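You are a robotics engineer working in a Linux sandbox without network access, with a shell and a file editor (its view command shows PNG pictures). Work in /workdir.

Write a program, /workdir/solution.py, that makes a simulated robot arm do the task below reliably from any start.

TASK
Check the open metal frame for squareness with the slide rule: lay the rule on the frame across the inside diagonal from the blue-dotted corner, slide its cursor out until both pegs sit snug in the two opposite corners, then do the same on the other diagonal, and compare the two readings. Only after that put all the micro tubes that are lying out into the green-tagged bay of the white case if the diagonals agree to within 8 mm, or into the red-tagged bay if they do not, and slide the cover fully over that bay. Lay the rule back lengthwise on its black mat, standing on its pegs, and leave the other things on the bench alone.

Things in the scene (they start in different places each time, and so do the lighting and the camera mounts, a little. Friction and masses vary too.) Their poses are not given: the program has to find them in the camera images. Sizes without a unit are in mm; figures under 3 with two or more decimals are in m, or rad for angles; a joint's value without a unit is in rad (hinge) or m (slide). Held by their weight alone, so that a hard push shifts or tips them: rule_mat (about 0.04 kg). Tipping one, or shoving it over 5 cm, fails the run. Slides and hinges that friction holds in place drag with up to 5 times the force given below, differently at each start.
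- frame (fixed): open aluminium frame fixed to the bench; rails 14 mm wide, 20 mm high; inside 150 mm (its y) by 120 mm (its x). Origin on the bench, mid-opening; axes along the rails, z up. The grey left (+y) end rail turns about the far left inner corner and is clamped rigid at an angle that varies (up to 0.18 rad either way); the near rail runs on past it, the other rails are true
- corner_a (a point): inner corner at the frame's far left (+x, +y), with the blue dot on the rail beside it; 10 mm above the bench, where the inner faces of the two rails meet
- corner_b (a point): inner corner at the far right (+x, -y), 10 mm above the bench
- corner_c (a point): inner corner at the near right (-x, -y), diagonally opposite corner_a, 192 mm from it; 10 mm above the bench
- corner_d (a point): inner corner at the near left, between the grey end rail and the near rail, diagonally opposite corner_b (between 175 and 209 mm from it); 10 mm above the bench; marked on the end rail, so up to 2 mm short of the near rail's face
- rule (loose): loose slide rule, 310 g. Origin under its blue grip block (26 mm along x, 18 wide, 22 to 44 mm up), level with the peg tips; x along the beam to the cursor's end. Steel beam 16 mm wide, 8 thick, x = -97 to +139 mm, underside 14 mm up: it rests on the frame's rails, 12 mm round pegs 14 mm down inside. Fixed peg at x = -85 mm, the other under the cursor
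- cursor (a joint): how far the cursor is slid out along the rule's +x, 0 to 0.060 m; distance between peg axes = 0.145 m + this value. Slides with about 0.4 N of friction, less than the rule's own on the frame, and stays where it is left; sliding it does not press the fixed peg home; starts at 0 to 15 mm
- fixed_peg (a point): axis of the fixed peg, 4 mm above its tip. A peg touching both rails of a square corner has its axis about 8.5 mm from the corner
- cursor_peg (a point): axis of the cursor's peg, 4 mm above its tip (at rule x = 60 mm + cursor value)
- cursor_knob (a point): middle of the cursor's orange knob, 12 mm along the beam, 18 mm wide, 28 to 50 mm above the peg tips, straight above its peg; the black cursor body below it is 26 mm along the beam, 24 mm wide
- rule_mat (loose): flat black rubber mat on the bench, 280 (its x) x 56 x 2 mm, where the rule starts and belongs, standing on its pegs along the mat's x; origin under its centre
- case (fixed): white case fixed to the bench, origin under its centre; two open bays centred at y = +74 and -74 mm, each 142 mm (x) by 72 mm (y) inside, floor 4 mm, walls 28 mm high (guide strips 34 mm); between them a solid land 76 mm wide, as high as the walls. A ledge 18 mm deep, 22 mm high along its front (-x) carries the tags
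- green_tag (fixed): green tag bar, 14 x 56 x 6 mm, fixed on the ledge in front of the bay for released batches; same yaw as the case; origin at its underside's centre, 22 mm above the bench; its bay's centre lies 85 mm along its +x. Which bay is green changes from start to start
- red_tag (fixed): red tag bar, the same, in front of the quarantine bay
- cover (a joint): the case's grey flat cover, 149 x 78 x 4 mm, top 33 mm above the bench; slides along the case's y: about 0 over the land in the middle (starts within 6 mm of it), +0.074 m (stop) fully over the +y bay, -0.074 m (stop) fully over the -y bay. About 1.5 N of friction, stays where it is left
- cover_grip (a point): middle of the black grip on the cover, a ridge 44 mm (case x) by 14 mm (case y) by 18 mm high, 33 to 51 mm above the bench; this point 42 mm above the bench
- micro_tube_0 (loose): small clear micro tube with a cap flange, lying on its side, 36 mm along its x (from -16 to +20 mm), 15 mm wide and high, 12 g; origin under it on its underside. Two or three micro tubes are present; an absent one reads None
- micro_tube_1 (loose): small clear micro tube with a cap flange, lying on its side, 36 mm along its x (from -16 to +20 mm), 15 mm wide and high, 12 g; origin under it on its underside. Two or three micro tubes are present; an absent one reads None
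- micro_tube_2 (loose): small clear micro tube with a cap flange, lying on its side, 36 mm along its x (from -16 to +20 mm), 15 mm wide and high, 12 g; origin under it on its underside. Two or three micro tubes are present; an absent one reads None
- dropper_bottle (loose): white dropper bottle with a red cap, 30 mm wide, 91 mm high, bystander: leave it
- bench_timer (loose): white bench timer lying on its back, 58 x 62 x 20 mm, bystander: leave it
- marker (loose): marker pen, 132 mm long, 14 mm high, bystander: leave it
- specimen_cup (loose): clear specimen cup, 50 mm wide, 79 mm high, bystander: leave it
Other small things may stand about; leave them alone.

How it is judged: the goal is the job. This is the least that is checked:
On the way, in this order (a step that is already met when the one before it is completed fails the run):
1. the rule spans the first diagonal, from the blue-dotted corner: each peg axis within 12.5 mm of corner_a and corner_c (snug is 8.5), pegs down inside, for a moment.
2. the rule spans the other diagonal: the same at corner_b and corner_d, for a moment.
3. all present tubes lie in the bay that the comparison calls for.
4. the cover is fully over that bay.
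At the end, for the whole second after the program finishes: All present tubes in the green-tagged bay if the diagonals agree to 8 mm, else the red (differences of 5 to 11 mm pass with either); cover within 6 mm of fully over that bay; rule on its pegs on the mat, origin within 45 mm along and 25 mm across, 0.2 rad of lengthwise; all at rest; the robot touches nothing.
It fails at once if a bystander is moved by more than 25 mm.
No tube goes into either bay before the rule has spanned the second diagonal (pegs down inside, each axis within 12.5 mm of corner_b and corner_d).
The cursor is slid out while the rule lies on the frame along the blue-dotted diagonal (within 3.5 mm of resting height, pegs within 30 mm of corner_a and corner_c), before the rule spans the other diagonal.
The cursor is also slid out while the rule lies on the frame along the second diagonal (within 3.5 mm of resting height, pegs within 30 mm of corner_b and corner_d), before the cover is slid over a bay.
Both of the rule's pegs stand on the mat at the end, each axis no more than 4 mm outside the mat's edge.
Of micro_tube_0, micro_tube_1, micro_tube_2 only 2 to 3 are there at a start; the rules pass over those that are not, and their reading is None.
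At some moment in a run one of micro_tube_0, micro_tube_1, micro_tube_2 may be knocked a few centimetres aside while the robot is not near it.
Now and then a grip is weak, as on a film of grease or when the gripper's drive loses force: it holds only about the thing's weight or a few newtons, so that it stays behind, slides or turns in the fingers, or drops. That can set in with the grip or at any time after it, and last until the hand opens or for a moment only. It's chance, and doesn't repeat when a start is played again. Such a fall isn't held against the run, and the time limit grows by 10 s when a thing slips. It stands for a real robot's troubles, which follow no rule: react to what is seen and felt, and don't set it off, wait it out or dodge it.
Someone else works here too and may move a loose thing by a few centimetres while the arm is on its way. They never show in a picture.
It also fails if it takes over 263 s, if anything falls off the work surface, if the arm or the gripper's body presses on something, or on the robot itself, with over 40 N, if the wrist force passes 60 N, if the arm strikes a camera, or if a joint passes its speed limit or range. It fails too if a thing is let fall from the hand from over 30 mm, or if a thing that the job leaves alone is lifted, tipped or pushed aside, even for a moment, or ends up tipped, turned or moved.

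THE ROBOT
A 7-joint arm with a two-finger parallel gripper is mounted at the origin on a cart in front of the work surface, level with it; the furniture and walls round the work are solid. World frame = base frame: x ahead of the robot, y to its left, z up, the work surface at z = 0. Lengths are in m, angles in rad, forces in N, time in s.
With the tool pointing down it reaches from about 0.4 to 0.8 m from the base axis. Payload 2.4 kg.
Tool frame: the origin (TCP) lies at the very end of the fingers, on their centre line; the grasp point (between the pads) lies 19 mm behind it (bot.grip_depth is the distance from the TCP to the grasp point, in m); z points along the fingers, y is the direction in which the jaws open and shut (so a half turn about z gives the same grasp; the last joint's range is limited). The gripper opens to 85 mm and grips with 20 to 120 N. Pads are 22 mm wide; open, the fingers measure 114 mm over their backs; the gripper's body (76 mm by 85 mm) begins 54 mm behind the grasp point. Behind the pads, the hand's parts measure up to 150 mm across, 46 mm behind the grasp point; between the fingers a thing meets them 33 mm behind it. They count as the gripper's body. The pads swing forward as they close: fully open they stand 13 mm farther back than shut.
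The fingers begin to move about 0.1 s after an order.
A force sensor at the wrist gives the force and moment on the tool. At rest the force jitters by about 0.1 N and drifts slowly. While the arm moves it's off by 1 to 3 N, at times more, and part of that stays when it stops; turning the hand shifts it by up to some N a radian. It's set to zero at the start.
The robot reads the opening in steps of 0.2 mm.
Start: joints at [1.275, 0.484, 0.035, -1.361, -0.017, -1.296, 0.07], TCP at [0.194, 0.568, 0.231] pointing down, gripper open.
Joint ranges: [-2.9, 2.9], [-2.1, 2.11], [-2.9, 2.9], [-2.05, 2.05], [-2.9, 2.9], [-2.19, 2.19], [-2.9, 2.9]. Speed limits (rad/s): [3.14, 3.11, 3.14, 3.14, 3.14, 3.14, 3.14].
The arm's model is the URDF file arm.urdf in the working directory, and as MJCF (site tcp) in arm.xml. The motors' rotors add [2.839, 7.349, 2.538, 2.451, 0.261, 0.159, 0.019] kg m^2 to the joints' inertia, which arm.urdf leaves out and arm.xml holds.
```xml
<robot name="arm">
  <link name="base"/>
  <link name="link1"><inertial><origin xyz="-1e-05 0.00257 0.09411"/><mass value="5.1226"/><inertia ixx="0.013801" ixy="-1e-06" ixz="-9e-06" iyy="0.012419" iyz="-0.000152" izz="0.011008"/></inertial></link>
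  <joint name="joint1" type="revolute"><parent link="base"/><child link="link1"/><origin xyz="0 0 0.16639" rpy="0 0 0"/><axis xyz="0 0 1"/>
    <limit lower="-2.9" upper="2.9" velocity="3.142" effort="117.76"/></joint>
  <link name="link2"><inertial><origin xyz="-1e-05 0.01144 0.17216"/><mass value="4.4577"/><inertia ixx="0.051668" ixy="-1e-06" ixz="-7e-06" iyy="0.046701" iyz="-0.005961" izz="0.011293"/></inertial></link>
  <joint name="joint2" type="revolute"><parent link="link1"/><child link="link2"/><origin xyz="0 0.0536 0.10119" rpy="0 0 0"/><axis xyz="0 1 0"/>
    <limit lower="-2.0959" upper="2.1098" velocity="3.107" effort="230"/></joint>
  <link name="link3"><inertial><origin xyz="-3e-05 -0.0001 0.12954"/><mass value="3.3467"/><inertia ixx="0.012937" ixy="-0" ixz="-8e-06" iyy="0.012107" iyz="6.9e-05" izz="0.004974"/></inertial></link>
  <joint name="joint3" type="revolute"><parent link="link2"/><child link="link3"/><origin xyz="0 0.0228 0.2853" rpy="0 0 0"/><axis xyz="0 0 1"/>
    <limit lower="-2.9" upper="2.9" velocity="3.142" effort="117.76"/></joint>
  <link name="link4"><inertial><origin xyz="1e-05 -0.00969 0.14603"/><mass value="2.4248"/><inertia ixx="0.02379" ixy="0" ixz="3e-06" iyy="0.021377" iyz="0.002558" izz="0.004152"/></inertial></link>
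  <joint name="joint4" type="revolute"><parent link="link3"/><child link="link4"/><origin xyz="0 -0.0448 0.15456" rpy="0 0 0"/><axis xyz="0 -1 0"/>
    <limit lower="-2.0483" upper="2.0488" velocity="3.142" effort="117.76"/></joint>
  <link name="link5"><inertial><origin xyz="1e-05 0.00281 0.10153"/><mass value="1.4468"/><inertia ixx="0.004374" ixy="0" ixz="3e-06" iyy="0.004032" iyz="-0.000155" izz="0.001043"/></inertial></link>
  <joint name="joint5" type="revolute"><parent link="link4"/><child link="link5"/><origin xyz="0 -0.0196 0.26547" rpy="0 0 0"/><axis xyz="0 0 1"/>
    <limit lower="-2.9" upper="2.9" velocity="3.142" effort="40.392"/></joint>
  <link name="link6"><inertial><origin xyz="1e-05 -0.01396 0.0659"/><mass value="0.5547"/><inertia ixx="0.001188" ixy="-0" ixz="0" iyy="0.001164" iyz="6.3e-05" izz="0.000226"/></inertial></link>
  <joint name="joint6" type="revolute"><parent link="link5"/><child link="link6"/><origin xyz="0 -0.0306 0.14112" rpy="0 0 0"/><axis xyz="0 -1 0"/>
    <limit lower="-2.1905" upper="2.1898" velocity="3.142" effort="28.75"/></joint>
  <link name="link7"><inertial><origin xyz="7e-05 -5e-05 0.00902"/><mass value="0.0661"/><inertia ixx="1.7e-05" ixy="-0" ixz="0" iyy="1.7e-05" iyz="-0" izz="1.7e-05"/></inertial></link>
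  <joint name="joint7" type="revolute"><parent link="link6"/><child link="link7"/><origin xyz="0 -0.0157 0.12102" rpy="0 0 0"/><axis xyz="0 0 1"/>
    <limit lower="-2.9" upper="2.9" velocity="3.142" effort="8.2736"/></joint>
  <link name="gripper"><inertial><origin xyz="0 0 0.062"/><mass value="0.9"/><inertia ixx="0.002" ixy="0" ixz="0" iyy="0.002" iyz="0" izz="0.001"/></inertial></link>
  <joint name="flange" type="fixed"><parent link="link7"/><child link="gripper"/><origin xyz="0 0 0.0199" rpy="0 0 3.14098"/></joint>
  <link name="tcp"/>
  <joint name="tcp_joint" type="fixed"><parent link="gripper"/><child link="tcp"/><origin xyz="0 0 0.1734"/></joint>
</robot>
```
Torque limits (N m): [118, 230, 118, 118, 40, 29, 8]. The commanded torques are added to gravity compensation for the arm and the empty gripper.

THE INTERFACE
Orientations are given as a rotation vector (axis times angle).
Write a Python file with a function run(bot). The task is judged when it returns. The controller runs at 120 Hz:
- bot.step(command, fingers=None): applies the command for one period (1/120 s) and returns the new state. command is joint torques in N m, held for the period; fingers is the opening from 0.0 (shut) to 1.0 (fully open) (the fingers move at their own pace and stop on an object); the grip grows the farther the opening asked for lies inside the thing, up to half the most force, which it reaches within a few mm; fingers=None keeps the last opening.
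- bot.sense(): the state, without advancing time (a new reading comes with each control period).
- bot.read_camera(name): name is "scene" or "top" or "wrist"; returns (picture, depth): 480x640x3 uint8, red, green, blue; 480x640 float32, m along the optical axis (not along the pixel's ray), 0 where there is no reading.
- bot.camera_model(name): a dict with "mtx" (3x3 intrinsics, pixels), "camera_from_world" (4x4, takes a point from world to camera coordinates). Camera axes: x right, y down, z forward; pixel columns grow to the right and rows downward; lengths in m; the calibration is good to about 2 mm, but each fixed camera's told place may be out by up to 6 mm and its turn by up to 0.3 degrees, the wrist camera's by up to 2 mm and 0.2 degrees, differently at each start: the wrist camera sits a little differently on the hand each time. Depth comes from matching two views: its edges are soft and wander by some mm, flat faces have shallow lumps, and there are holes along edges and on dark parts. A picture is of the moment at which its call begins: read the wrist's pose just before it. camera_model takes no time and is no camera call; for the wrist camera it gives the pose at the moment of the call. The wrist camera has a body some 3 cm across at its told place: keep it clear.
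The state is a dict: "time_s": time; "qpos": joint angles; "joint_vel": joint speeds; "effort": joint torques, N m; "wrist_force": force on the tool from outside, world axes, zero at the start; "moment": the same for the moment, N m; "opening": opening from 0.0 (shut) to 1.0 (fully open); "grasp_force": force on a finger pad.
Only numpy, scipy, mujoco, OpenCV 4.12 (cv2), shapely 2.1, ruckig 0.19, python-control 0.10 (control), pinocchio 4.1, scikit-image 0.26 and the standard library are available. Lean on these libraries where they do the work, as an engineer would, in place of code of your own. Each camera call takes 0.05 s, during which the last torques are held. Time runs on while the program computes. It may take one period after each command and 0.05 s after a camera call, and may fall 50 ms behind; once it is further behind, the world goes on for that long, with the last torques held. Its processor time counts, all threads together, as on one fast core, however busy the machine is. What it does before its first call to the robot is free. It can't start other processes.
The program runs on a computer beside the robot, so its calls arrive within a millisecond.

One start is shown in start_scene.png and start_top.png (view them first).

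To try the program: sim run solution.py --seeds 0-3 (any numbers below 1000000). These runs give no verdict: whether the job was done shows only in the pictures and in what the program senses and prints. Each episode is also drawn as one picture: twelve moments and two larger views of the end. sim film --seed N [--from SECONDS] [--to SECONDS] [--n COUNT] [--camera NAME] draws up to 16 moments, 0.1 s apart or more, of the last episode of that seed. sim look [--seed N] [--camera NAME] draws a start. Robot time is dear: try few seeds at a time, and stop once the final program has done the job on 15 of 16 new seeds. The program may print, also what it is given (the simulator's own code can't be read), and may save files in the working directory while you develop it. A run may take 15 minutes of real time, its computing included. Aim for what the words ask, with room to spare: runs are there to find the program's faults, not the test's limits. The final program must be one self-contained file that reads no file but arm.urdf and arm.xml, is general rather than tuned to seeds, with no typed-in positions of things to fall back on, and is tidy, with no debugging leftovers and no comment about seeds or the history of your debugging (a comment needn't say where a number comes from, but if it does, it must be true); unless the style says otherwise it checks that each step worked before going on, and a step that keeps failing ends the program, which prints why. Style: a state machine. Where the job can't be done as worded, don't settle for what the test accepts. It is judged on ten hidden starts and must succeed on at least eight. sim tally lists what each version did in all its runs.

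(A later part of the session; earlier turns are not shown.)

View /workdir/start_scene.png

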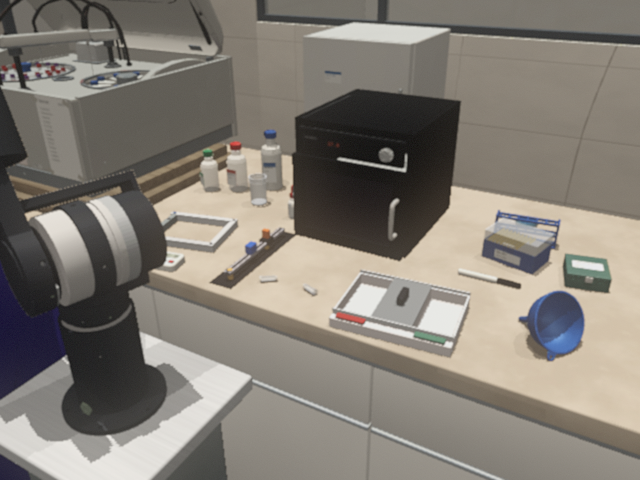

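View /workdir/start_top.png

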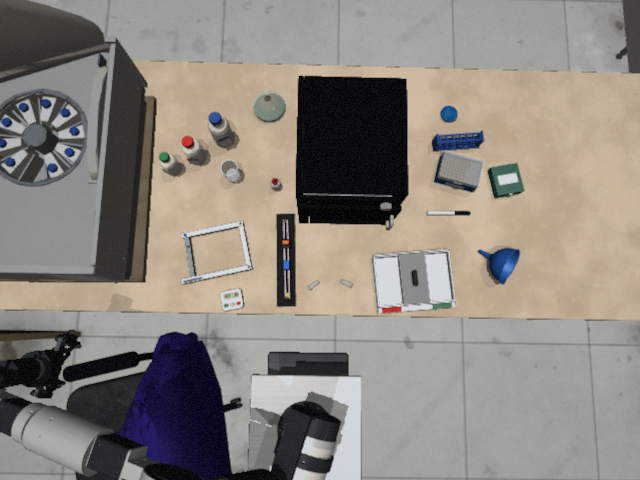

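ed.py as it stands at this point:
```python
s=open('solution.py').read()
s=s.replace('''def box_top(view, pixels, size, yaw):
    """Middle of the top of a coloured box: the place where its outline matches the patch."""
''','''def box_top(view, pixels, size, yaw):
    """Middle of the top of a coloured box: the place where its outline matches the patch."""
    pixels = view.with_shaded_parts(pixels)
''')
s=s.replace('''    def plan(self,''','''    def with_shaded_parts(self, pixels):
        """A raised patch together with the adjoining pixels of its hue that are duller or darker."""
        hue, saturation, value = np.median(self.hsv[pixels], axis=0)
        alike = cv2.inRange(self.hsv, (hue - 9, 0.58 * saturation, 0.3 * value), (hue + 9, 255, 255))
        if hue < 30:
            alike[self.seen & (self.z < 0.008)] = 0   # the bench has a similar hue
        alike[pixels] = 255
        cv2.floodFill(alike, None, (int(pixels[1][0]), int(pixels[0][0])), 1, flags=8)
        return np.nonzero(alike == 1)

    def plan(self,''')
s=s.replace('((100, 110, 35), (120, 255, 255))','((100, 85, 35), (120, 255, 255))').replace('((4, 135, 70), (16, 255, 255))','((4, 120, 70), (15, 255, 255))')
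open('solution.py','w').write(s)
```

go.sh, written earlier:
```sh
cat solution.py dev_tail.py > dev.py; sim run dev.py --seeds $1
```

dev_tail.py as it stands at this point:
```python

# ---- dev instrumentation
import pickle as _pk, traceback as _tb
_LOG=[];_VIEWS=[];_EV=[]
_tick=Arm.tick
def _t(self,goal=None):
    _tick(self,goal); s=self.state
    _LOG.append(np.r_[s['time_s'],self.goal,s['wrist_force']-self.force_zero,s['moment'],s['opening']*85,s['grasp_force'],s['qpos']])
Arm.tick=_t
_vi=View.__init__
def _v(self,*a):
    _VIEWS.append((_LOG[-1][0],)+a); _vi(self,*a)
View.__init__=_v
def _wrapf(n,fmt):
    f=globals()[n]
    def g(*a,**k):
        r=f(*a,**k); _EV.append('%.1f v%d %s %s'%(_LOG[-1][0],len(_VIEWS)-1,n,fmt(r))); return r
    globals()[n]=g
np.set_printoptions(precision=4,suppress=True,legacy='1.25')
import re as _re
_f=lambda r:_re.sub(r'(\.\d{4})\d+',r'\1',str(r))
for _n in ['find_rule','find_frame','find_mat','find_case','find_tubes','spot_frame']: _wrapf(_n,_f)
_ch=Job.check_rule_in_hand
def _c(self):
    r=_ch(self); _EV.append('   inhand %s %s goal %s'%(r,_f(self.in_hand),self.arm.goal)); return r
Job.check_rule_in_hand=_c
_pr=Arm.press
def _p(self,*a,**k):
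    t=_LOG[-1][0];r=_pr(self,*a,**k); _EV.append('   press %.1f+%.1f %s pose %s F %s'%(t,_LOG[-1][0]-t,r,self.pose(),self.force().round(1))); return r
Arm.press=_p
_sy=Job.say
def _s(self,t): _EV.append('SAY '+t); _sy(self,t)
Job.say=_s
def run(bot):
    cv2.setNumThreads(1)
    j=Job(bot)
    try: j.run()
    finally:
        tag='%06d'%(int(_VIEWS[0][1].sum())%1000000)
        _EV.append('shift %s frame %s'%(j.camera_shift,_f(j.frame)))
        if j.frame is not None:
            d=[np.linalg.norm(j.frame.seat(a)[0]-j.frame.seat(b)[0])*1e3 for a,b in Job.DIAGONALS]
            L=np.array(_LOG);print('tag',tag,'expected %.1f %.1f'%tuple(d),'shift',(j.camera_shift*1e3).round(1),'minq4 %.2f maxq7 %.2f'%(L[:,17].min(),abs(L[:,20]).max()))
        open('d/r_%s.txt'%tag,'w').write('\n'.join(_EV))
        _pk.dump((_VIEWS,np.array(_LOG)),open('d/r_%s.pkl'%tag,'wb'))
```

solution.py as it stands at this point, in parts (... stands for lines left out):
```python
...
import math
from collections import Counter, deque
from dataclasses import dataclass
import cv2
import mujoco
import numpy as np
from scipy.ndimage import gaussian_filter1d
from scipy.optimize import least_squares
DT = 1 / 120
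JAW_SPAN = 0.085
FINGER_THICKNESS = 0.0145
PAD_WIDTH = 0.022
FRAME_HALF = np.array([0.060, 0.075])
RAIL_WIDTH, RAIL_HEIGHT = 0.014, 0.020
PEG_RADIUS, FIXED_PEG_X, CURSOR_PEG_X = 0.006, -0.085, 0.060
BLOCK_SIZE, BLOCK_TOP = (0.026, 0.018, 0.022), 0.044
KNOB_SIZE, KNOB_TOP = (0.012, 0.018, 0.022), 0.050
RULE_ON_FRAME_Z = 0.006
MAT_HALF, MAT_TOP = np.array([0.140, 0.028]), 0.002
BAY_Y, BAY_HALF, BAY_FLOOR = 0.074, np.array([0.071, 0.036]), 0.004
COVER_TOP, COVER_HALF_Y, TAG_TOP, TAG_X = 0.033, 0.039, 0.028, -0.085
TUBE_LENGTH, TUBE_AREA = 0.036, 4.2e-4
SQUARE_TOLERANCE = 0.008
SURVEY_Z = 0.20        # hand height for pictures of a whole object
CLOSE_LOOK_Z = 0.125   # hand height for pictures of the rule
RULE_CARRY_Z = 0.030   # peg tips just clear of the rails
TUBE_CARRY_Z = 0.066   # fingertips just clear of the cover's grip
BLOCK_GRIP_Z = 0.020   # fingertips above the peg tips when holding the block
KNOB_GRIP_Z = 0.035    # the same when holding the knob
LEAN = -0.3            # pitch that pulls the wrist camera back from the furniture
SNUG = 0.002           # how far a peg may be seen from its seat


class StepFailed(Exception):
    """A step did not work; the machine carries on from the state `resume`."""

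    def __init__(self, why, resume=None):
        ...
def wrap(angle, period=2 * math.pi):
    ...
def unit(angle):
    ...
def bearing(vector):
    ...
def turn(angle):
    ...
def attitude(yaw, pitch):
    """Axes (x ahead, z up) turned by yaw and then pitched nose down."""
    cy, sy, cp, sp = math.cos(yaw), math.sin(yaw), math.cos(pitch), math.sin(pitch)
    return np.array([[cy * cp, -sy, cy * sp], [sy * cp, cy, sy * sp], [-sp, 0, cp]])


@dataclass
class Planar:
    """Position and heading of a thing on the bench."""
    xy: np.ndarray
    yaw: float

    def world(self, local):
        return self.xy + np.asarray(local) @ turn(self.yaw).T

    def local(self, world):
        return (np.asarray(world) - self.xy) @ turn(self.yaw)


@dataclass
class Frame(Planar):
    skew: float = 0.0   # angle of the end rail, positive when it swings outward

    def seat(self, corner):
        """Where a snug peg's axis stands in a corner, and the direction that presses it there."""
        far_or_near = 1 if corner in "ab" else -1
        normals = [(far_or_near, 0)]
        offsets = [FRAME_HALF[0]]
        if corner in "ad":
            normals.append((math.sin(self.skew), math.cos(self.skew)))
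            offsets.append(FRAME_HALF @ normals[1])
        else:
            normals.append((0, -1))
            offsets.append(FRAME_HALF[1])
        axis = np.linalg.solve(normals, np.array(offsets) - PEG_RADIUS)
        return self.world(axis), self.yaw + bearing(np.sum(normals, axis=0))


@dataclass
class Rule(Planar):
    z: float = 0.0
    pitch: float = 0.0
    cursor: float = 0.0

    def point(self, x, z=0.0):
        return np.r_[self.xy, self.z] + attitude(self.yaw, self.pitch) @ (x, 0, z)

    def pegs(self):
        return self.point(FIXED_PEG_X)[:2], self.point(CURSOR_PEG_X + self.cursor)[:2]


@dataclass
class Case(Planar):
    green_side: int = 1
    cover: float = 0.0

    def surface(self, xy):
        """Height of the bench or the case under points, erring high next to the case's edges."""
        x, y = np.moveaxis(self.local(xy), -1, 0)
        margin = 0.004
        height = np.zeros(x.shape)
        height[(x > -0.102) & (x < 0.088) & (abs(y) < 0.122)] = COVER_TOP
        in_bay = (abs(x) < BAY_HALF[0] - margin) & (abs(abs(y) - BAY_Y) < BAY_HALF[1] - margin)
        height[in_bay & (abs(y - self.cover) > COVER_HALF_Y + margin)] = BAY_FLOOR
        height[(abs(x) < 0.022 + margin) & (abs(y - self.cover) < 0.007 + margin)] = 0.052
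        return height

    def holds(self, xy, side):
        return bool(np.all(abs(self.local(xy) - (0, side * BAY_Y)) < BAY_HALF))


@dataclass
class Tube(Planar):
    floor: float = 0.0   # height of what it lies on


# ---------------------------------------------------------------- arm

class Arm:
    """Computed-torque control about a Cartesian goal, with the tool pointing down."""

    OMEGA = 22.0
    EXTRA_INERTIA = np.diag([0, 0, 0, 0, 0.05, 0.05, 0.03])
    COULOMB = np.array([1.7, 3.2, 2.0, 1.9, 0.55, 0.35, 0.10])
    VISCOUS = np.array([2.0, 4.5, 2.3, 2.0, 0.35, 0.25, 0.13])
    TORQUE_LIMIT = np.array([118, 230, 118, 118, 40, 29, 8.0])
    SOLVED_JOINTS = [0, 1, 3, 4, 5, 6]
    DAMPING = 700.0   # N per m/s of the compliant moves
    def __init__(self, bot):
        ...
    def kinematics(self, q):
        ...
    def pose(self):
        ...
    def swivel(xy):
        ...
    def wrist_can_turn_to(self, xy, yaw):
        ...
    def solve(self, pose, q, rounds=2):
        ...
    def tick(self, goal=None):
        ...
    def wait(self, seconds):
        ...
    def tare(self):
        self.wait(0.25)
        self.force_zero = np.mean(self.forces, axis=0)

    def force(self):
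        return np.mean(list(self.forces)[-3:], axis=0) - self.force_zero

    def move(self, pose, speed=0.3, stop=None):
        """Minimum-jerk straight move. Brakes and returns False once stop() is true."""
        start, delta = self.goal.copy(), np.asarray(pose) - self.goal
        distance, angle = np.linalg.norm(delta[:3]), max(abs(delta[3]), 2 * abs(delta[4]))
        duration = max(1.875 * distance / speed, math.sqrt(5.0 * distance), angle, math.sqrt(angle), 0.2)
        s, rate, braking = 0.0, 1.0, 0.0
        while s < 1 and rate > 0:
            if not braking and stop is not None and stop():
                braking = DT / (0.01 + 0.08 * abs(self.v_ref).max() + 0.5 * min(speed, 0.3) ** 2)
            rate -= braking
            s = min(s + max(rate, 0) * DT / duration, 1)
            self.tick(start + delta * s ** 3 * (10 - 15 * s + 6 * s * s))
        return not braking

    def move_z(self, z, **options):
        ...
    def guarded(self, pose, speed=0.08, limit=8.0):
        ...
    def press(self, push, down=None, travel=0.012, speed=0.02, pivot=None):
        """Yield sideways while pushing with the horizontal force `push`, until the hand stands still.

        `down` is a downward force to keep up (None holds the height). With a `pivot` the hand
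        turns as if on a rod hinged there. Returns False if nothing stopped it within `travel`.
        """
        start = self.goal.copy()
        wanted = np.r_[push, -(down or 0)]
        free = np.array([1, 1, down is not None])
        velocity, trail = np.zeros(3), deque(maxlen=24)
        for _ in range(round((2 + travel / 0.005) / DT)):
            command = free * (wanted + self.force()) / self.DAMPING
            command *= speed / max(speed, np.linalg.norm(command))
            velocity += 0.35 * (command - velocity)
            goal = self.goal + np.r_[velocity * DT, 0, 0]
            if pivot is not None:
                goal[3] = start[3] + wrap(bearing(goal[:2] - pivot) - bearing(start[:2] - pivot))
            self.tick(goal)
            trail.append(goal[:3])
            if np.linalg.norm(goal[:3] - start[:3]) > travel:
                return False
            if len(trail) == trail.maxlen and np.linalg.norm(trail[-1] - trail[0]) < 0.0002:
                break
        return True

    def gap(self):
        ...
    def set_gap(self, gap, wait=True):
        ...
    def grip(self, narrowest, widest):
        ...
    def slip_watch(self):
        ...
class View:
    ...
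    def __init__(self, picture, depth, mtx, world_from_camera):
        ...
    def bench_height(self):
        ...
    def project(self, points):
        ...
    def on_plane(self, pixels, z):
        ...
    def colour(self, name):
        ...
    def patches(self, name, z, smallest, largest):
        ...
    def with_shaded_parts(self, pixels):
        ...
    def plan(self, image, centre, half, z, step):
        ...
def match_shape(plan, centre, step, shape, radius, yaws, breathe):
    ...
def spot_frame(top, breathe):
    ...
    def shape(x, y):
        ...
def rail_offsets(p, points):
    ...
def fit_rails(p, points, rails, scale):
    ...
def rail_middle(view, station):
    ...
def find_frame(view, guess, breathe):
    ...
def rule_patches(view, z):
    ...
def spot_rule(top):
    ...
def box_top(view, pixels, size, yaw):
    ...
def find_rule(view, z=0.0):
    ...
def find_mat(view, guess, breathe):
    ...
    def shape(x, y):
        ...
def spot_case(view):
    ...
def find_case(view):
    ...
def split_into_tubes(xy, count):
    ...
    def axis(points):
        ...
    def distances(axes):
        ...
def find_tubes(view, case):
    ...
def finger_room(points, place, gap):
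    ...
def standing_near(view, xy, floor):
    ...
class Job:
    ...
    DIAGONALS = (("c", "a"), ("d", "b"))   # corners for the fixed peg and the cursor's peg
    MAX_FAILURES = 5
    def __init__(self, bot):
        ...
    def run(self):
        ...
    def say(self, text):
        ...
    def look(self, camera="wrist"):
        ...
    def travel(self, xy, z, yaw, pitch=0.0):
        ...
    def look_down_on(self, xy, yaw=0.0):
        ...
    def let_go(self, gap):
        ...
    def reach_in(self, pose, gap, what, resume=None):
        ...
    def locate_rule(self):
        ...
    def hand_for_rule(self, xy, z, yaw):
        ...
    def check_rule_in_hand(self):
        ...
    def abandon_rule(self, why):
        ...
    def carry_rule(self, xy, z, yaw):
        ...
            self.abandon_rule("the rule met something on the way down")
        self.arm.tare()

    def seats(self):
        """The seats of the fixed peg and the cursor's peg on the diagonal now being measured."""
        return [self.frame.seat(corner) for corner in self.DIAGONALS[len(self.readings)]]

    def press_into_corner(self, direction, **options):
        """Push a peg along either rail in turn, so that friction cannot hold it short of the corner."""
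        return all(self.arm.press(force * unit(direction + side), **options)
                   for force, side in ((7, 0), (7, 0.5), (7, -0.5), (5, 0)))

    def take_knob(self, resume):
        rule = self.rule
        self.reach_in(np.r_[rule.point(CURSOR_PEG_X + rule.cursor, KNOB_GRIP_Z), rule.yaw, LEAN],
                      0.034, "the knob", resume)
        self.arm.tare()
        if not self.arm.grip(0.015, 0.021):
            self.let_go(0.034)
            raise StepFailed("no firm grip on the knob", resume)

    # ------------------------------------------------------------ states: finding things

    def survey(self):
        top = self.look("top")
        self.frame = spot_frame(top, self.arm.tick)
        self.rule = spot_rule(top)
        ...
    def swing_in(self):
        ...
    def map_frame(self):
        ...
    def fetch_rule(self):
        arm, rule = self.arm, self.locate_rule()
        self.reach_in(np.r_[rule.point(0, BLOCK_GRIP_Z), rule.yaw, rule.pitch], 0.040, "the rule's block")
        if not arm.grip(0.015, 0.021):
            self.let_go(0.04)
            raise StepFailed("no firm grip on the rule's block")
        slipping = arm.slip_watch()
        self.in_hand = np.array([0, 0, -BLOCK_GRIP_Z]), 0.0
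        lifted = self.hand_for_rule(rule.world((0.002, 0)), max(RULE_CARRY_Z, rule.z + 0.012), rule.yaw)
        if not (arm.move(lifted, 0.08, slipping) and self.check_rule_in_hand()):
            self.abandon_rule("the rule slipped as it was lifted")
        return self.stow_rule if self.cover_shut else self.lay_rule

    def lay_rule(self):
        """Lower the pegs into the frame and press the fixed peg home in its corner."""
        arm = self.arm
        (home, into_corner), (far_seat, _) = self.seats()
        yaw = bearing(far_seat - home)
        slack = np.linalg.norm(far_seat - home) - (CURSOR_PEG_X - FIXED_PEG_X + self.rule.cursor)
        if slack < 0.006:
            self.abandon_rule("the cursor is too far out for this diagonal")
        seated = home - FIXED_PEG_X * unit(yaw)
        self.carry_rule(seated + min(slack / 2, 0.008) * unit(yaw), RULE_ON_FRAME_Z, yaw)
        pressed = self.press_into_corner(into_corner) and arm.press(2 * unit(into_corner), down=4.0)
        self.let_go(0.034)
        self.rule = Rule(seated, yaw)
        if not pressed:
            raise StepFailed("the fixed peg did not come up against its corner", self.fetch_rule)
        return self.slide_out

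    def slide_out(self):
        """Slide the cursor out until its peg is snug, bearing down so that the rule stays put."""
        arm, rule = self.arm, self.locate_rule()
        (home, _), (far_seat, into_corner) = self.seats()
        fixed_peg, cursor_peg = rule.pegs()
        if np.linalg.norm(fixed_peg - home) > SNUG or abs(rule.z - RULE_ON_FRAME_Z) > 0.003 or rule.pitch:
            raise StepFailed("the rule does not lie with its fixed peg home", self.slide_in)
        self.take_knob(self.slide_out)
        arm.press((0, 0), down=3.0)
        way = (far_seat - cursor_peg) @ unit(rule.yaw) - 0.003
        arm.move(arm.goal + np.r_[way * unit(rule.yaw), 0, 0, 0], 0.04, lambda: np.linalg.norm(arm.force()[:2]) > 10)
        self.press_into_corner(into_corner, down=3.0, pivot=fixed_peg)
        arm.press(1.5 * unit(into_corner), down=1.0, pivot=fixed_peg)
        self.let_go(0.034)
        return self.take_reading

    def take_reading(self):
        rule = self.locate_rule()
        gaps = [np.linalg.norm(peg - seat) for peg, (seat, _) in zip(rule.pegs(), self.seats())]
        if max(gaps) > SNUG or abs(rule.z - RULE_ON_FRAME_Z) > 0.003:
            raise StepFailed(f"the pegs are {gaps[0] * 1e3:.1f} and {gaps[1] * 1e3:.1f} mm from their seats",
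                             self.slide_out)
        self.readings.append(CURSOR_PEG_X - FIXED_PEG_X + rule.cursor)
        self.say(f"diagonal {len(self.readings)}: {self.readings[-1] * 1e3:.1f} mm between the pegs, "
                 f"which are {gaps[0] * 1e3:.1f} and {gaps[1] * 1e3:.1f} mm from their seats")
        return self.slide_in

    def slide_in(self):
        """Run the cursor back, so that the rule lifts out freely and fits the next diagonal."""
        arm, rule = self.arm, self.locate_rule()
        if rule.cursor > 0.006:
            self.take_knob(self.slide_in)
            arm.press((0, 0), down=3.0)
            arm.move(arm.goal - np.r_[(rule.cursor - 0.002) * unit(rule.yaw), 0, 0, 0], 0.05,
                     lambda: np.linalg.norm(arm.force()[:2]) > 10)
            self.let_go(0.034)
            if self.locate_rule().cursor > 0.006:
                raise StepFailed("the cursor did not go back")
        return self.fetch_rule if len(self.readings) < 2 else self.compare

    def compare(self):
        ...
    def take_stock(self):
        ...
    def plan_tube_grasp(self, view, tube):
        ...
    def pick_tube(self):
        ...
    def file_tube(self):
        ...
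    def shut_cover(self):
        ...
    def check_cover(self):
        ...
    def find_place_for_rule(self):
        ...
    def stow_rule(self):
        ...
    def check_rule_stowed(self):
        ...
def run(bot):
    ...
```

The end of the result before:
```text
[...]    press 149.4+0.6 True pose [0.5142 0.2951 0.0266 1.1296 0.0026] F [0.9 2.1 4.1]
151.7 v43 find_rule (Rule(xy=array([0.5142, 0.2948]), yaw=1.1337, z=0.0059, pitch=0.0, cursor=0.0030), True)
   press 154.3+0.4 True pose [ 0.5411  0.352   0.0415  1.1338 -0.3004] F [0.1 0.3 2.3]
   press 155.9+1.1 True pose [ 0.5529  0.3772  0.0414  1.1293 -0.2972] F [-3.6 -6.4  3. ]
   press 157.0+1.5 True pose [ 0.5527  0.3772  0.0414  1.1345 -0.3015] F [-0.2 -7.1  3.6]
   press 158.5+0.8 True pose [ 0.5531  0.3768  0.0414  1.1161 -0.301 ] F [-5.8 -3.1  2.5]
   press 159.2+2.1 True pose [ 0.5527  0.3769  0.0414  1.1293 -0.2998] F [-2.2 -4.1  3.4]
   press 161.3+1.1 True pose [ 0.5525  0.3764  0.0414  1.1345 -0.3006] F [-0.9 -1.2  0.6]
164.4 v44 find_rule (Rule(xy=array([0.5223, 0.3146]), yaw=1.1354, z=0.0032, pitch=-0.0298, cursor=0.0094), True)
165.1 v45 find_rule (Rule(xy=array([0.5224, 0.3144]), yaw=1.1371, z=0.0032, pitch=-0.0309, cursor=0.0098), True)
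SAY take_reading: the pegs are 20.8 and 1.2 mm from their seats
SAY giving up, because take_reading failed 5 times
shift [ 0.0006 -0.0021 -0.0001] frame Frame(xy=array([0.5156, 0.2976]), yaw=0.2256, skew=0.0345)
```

```bash
cd /workdir; cat > ed.py <<'E'
s=open('solution.py').read()
def rep(a,b):
    global s
    assert s.count(a)==1,(s.count(a),a); s=s.replace(a,b)
rep('''    def move(self, pose, speed=0.3, stop=None):
        """Minimum-jerk straight move. Brakes and returns False once stop() is true."""
''','''    def move(self, pose, speed=0.3, stop=None, down=None):
        """Minimum-jerk straight move. Brakes and returns False once stop() is true.

        With `down`, the height gives way so that the hand keeps bearing down with that force.
        """
''')
rep('''        s, rate, braking = 0.0, 1.0, 0.0
        while s < 1 and rate > 0:
''','''        s, rate, braking, rise = 0.0, 1.0, 0.0, 0.0
        while s < 1 and rate > 0:
            if down is not None:
                rise += 0.35 * ((self.force()[2] - down) / self.DAMPING - rise)
                start[2] += rise * DT
''')
rep("[0, 0, 0, 0, 0.05, 0.05, 0.03]","[0, 0, 0, 0, 0.15, 0.15, 0.03]")
rep("DAMPING = 700.0","DAMPING = 550.0")
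rep("        start = self.goal.copy()\n        wanted","        start, start_xy = self.goal.copy(), self.pose()[:2]\n        wanted")
rep("bearing(goal[:2] - pivot) - bearing(start[:2] - pivot)","bearing(self.pose()[:2] - pivot) - bearing(start_xy - pivot)")
a=s.index("    def press_into_corner");b=s.index("    def take_knob");s=s[:a]+s[b:]
rep("pressed = self.press_into_corner(into_corner) and arm.press(2 * unit(into_corner), down=4.0)","pressed = arm.press(7 * unit(into_corner)) and arm.press(2.5 * unit(into_corner), down=4.0)")
rep('''            raise StepFailed("no firm grip on the knob", resume)
''','''            raise StepFailed("no firm grip on the knob", resume)
        self.arm.press((0, 0), down=KNOB_LOAD)

    def slide_knob(self, distance):
        arm = self.arm
        arm.move(arm.goal + np.r_[distance * unit(self.rule.yaw), 0, 0, 0], 0.025,
                 stop=lambda: np.linalg.norm(arm.force()[:2]) > 10, down=KNOB_LOAD)
''')
rep('''        arm.press((0, 0), down=3.0)
        way = (far_seat - cursor_peg) @ unit(rule.yaw) - 0.003
        arm.move(arm.goal + np.r_[way * unit(rule.yaw), 0, 0, 0], 0.04, lambda: np.linalg.norm(arm.force()[:2]) > 10)
        self.press_into_corner(into_corner, down=3.0, pivot=fixed_peg)
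        arm.press(1.5 * unit(into_corner), down=1.0, pivot=fixed_peg)
''','''        self.slide_knob((far_seat - cursor_peg) @ unit(rule.yaw) - 0.0015)
        arm.press(7 * unit(into_corner), down=KNOB_LOAD, pivot=fixed_peg)
        arm.press(2 * unit(into_corner), down=3.0, pivot=fixed_peg)
''')
rep('''        arm, rule = self.arm, self.locate_rule()
        if rule.cursor > 0.006:
            self.take_knob(self.slide_in)
            arm.press((0, 0), down=3.0)
            arm.move(arm.goal - np.r_[(rule.cursor - 0.002) * unit(rule.yaw), 0, 0, 0], 0.05,
                     lambda: np.linalg.norm(arm.force()[:2]) > 10)
''','''        rule = self.locate_rule()
        if rule.cursor > 0.006:
            self.take_knob(self.slide_in)
            self.slide_knob(0.002 - rule.cursor)
''')
rep("SNUG = 0.002 ","KNOB_LOAD = 8.0        # downward force on the knob, so that the cursor slides and the rule does not\nSNUG = 0.002 ")
open('solution.py','w').write(s)
s=open('dev_tail.py').read()
rep("_pk.dump((_VIEWS,np.array(_LOG)),open('d/r_%s.pkl'%tag,'wb'))","""np.save('d/r_%s.npy'%tag,np.array(_LOG))
        for i,v in enumerate(_VIEWS): _pk.dump((v[0],v[1],(v[2]*2e4).clip(0,65535).astype('u2'),v[3],v[4]),open('d/r_%s_%d.pkl'%(tag,i),'wb'))""")
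open('dev_tail.py','w').write(s)
E
python ed.py; df -h . | tail -1; rm d/r_*;  bash go.sh 1; cat d/r_*.txt
```

```text
/dev/vda        252G  2.6G   79G   4% /
seed 1: ran (148.26 s, 0.07 s of it while the program computed)
  peaks (forces smoothed over 0.04 s; joint_speed as a share of its limit): {'wrist_N': 22.49, 'joint_speed': 0.6}; upsets: ['micro_tube_1 knocked at 38.7 s']
  printed:
    [ 29.7 s] diagonal 1: 175.6 mm between the pegs, which are 0.5 and 0.2 mm from their seats
    [ 57.3 s] diagonal 2: 178.5 mm between the pegs, which are 0.2 and 0.2 mm from their seats
    [ 65.2 s] the readings differ by 2.8 mm: green bay
    [ 71.2 s] 0 tubes in the bay, 3 lying out
    [ 77.8 s] pick_tube: no firm grip on the tube
    [ 90.0 s] 1 tubes in the bay, 2 lying out
    [104.4 s] 2 tubes in the bay, 1 lying out
    [117.5 s] 3 tubes in the bay, 0 lying out
    [146.9 s] done: the rule stands 1 mm along and 0 mm across the mat's middle
    tag 839644 expected 175.4 178.3 shift [ 0.6 -2.1 -0.1] minq4 -1.97 maxq7 2.61
seed 1 drawn, picture: /workdir/pics/film_19_1.png
1 run
0.4 v0 spot_frame Frame(xy=array([0.51, 0.31]), yaw=0.2999, skew=0.0)
0.6 v0 find_mat Planar(xy=array([0.4819, 0.0627]), yaw=0.0038)
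3.8 v2 find_frame Frame(xy=array([0.5136, 0.2985]), yaw=0.2262, skew=0.0385)
6.0 v3 find_frame Frame(xy=array([0.5168, 0.2994]), yaw=0.2248, skew=0.0296)
8.0 v4 find_rule (Rule(xy=array([0.464 , 0.0577]), yaw=0.0042, z=0.0019, pitch=0.0, cursor=0.0023), True)
11.2 v5 find_rule (Rule(xy=array([0.4659, 0.0575]), yaw=0.0123, z=0.0295, pitch=0.0, cursor=0.0020), True)
   inhand True (array([-0.0001, -0.    , -0.0205]), 0.0) goal [0.466  0.0577 0.05   0.0043 0.    ]
13.8 v6 find_rule (Rule(xy=array([0.518 , 0.3027]), yaw=1.1375, z=0.0303, pitch=0.0, cursor=0.0020), True)
   inhand True (array([ 0.0001, -0.    , -0.0201]), 0.0) goal [0.5178 0.3027 0.0505 1.133  0.    ]
   press 15.6+1.2 True pose [ 0.5139  0.2951  0.0285  1.1349 -0.0048] F [4.1 6.  2.2]
   press 16.8+1.9 True pose [ 0.5143  0.295   0.0265  1.1314 -0.0008] F [1.3 2.1 3.3]
20.3 v7 find_rule (Rule(xy=array([0.514 , 0.2948]), yaw=1.1325, z=0.0059, pitch=0.0, cursor=0.0024), True)
   press 23.0+0.4 True pose [ 0.5408  0.3514  0.0413  1.1325 -0.3006] F [ 0.4 -0.2  7.6]
   press 25.4+1.8 True pose [ 0.553   0.3773  0.0413  1.1277 -0.301 ] F [-3.9 -6.1  8.3]
   press 27.3+0.5 True pose [ 0.5529  0.3771  0.0414  1.1286 -0.3032] F [-1.3 -1.3  3.2]
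29.7 v8 find_rule (Rule(xy=array([0.5141, 0.295 ]), yaw=1.1307, z=0.0060, pitch=0.0, cursor=0.0306), True)
SAY diagonal 1: 175.6 mm between the pegs, which are 0.5 and 0.2 mm from their seats
30.2 v9 find_rule (Rule(xy=array([0.514, 0.295]), yaw=1.1308, z=0.0060, pitch=0.0, cursor=0.0307), True)
   press 32.9+0.4 True pose [ 0.5528  0.377   0.0414  1.1306 -0.3006] F [-0.2  0.3  8.2]
37.4 v10 find_rule (Rule(xy=array([0.5136, 0.2953]), yaw=1.1357, z=0.0059, pitch=0.0, cursor=0.0012), True)
37.9 v11 find_rule (Rule(xy=array([0.5137, 0.2952]), yaw=1.1374, z=0.0059, pitch=0.0, cursor=0.0014), True)
41.0 v12 find_rule (Rule(xy=array([0.5143, 0.2971]), yaw=1.1457, z=0.0293, pitch=0.0, cursor=0.0012), True)
   inhand True (array([-0.    ,  0.    , -0.0206]), 0.0) goal [0.5145 0.297  0.05   1.1374 0.    ]
43.1 v13 find_rule (Rule(xy=array([0.5184, 0.2968]), yaw=-0.6911, z=0.0304, pitch=0.0, cursor=0.0010), True)
   inhand True (array([ 0.0005,  0.    , -0.0201]), 0.0) goal [ 0.5181  0.2971  0.0506 -0.6947  0.    ]
   press 44.8+1.1 True pose [ 0.5114  0.3023  0.0285 -0.6957 -0.0027] F [ 6.4 -3.8  0.7]
   press 45.9+0.6 True pose [ 0.5115  0.3022  0.0264 -0.6962 -0.0013] F [ 2.1 -1.3  4.9]
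48.2 v14 find_rule (Rule(xy=array([0.5117, 0.3021]), yaw=-0.6984, z=0.0060, pitch=0.0, cursor=0.0011), True)
   press 50.8+0.2 True pose [ 0.5589  0.2628  0.0414 -0.6977 -0.3007] F [-0.   0.2  8.7]
   press 53.3+0.6 True pose [ 0.5835  0.2425  0.0414 -0.6971 -0.2977] F [-6.3  4.3  8.2]
   press 54.0+1.4 True pose [ 0.5834  0.2426  0.0414 -0.6958 -0.3004] F [-2.3  1.   3.3]
57.3 v15 find_rule (Rule(xy=array([0.512 , 0.3022]), yaw=-0.6958, z=0.0059, pitch=0.0, cursor=0.0334), True)
SAY diagonal 2: 178.5 mm between the pegs, which are 0.2 and 0.2 mm from their seats
57.8 v16 find_rule (Rule(xy=array([0.512 , 0.3023]), yaw=-0.6965, z=0.0060, pitch=0.0, cursor=0.0335), True)
   press 60.4+0.4 True pose [ 0.5836  0.2424  0.0414 -0.696  -0.3005] F [ 0.1 -0.   7.5]
65.2 v17 find_rule (Rule(xy=array([0.5121, 0.3022]), yaw=-0.6968, z=0.0060, pitch=0.0, cursor=0.0009), True)
SAY the readings differ by 2.8 mm: green bay
69.4 v18 find_case Case(xy=array([ 0.4407, -0.3289]), yaw=0.1000, green_side=-1, cover=5.3116e-05)
69.4 v18 find_tubes [Tube(xy=array([ 0.4116, -0.1139]), yaw=-2.7696, floor=0.0)]
71.2 v19 find_tubes [Tube(xy=array([ 0.4724, -0.0696]), yaw=-2.8699, floor=0.0), Tube(xy=array([ 0.4108, -0.1137]), yaw=-2.8314, floor=0.0), Tube(xy=array([0.3902, 0.0192]), yaw=3.1036, floor=0.0)]
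SAY 0 tubes in the bay, 3 lying out
74.7 v20 find_tubes [Tube(xy=array([ 0.4111, -0.1126]), yaw=-2.8049, floor=0.0), Tube(xy=array([0.3911, 0.0187]), yaw=-3.1365, floor=0.0), Tube(xy=array([ 0.4721, -0.0698]), yaw=-2.8626, floor=0.0)]
SAY pick_tube: no firm grip on the tube
78.8 v21 find_tubes [Tube(xy=array([ 0.4106, -0.1125]), yaw=-2.7920, floor=0.0), Tube(xy=array([0.3916, 0.0188]), yaw=3.1369, floor=0.0), Tube(xy=array([ 0.4724, -0.0699]), yaw=-2.8441, floor=0.0)]
88.1 v22 find_case Case(xy=array([ 0.4418, -0.3289]), yaw=0.0989, green_side=-1, cover=0.0005)
88.1 v22 find_tubes [Tube(xy=array([ 0.4661, -0.4043]), yaw=1.6501, floor=0.004)]
90.0 v23 find_tubes [Tube(xy=array([ 0.4724, -0.0698]), yaw=-2.8926, floor=0.0), Tube(xy=array([0.3901, 0.019 ]), yaw=3.1267, floor=0.0)]
SAY 1 tubes in the bay, 2 lying out
93.4 v24 find_tubes [Tube(xy=array([0.3914, 0.0193]), yaw=-3.1130, floor=0.0), Tube(xy=array([ 0.4719, -0.0694]), yaw=-2.8626, floor=0.0)]
102.5 v25 find_case Case(xy=array([ 0.4415, -0.3287]), yaw=0.1001, green_side=-1, cover=0.0002)
102.5 v25 find_tubes [Tube(xy=array([ 0.4697, -0.4035]), yaw=1.6441, floor=0.004), Tube(xy=array([ 0.4496, -0.4046]), yaw=1.6978, floor=0.004)]
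104.4 v26 find_tubes [Tube(xy=array([0.3907, 0.0191]), yaw=3.1287, floor=0.0)]
SAY 2 tubes in the bay, 1 lying out
105.9 v27 find_tubes [Tube(xy=array([0.3916, 0.02  ]), yaw=-3.1402, floor=0.0)]
115.6 v28 find_case Case(xy=array([ 0.4416, -0.3285]), yaw=0.1043, green_side=-1, cover=0.0001)
115.6 v28 find_tubes [Tube(xy=array([ 0.4526, -0.4052]), yaw=1.7178, floor=0.004), Tube(xy=array([ 0.4699, -0.4033]), yaw=1.6937, floor=0.004), Tube(xy=array([ 0.4316, -0.4044]), yaw=1.6603, floor=0.004)]
117.5 v29 find_tubes []
SAY 3 tubes in the bay, 0 lying out
   press 121.4+4.7 True pose [ 0.4491 -0.4027  0.0389  0.1029 -0.298 ] F [-1.6 16.5  0. ]
   press 126.1+3.1 True pose [ 0.4491 -0.4025  0.0389  0.1044 -0.3   ] F [-0.5  2.6 -0.2]
131.3 v30 find_case Case(xy=array([ 0.4407, -0.3286]), yaw=0.1040, green_side=-1, cover=-0.0743)
134.3 v31 find_mat Planar(xy=array([0.4844, 0.0577]), yaw=0.0038)
136.2 v32 find_rule (Rule(xy=array([0.512 , 0.3022]), yaw=-0.6965, z=0.0060, pitch=0.0, cursor=0.0009), True)
139.3 v33 find_rule (Rule(xy=array([0.5132, 0.3005]), yaw=-0.6951, z=0.0292, pitch=0.0, cursor=0.0010), True)
   inhand True (array([-0.0001, -0.    , -0.0207]), 0.0) goal [ 0.5136  0.3009  0.05   -0.6966  0.    ]
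141.9 v34 find_rule (Rule(xy=array([0.4847, 0.058 ]), yaw=0.0113, z=0.0307, pitch=0.0, cursor=0.0009), True)
   inhand True (array([ 0.0003,  0.    , -0.02  ]), 0.0) goal [0.4845 0.0577 0.0507 0.0038 0.    ]
   press 143.9+0.7 True pose [ 0.484   0.0578  0.0225  0.0035 -0.0002] F [ 0.3 -0.2  3.1]
146.9 v35 find_mat Planar(xy=array([0.4844, 0.0577]), yaw=0.0038)
146.9 v35 find_rule (Rule(xy=array([0.4834, 0.0577]), yaw=0.0067, z=0.0016, pitch=0.0, cursor=0.0012), True)
SAY done: the rule stands 1 mm along and 0 mm across the mat's middle
shift [ 0.0006 -0.0021 -0.0001] frame Frame(xy=array([0.5155, 0.2977]), yaw=0.2255, skew=0.0340)
```

View /workdir/pics/film_19_1.png

```bash
cd /workdir; cat > pl.py <<'E'
import sys,numpy as np,matplotlib;matplotlib.use('Agg');import matplotlib.pyplot as plt
L=np.load('d/r_%s.npy'%sys.argv[1]);r=list(map(float,sys.argv[2:]));n=len(r)//2
f,ax=plt.subplots(4,n,figsize=(18,11),squeeze=False)
for j in range(n):
    K=L[(L[:,0]>r[2*j])&(L[:,0]<r[2*j+1])];t=K[:,0]
    ax[0,j].plot(t,(K[:,1:4]-np.r_[K[0,1:3],0])*1e3);ax[1,j].plot(t,K[:,6:9]);ax[2,j].plot(t,K[:,9:12]);ax[3,j].plot(t,K[:,12:14])
for a in ax.flat:a.grid()
plt.tight_layout();plt.savefig('g.png')
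E
python pl.py 839644 9 29 74 87 119 131
```

View /workdir/g.png

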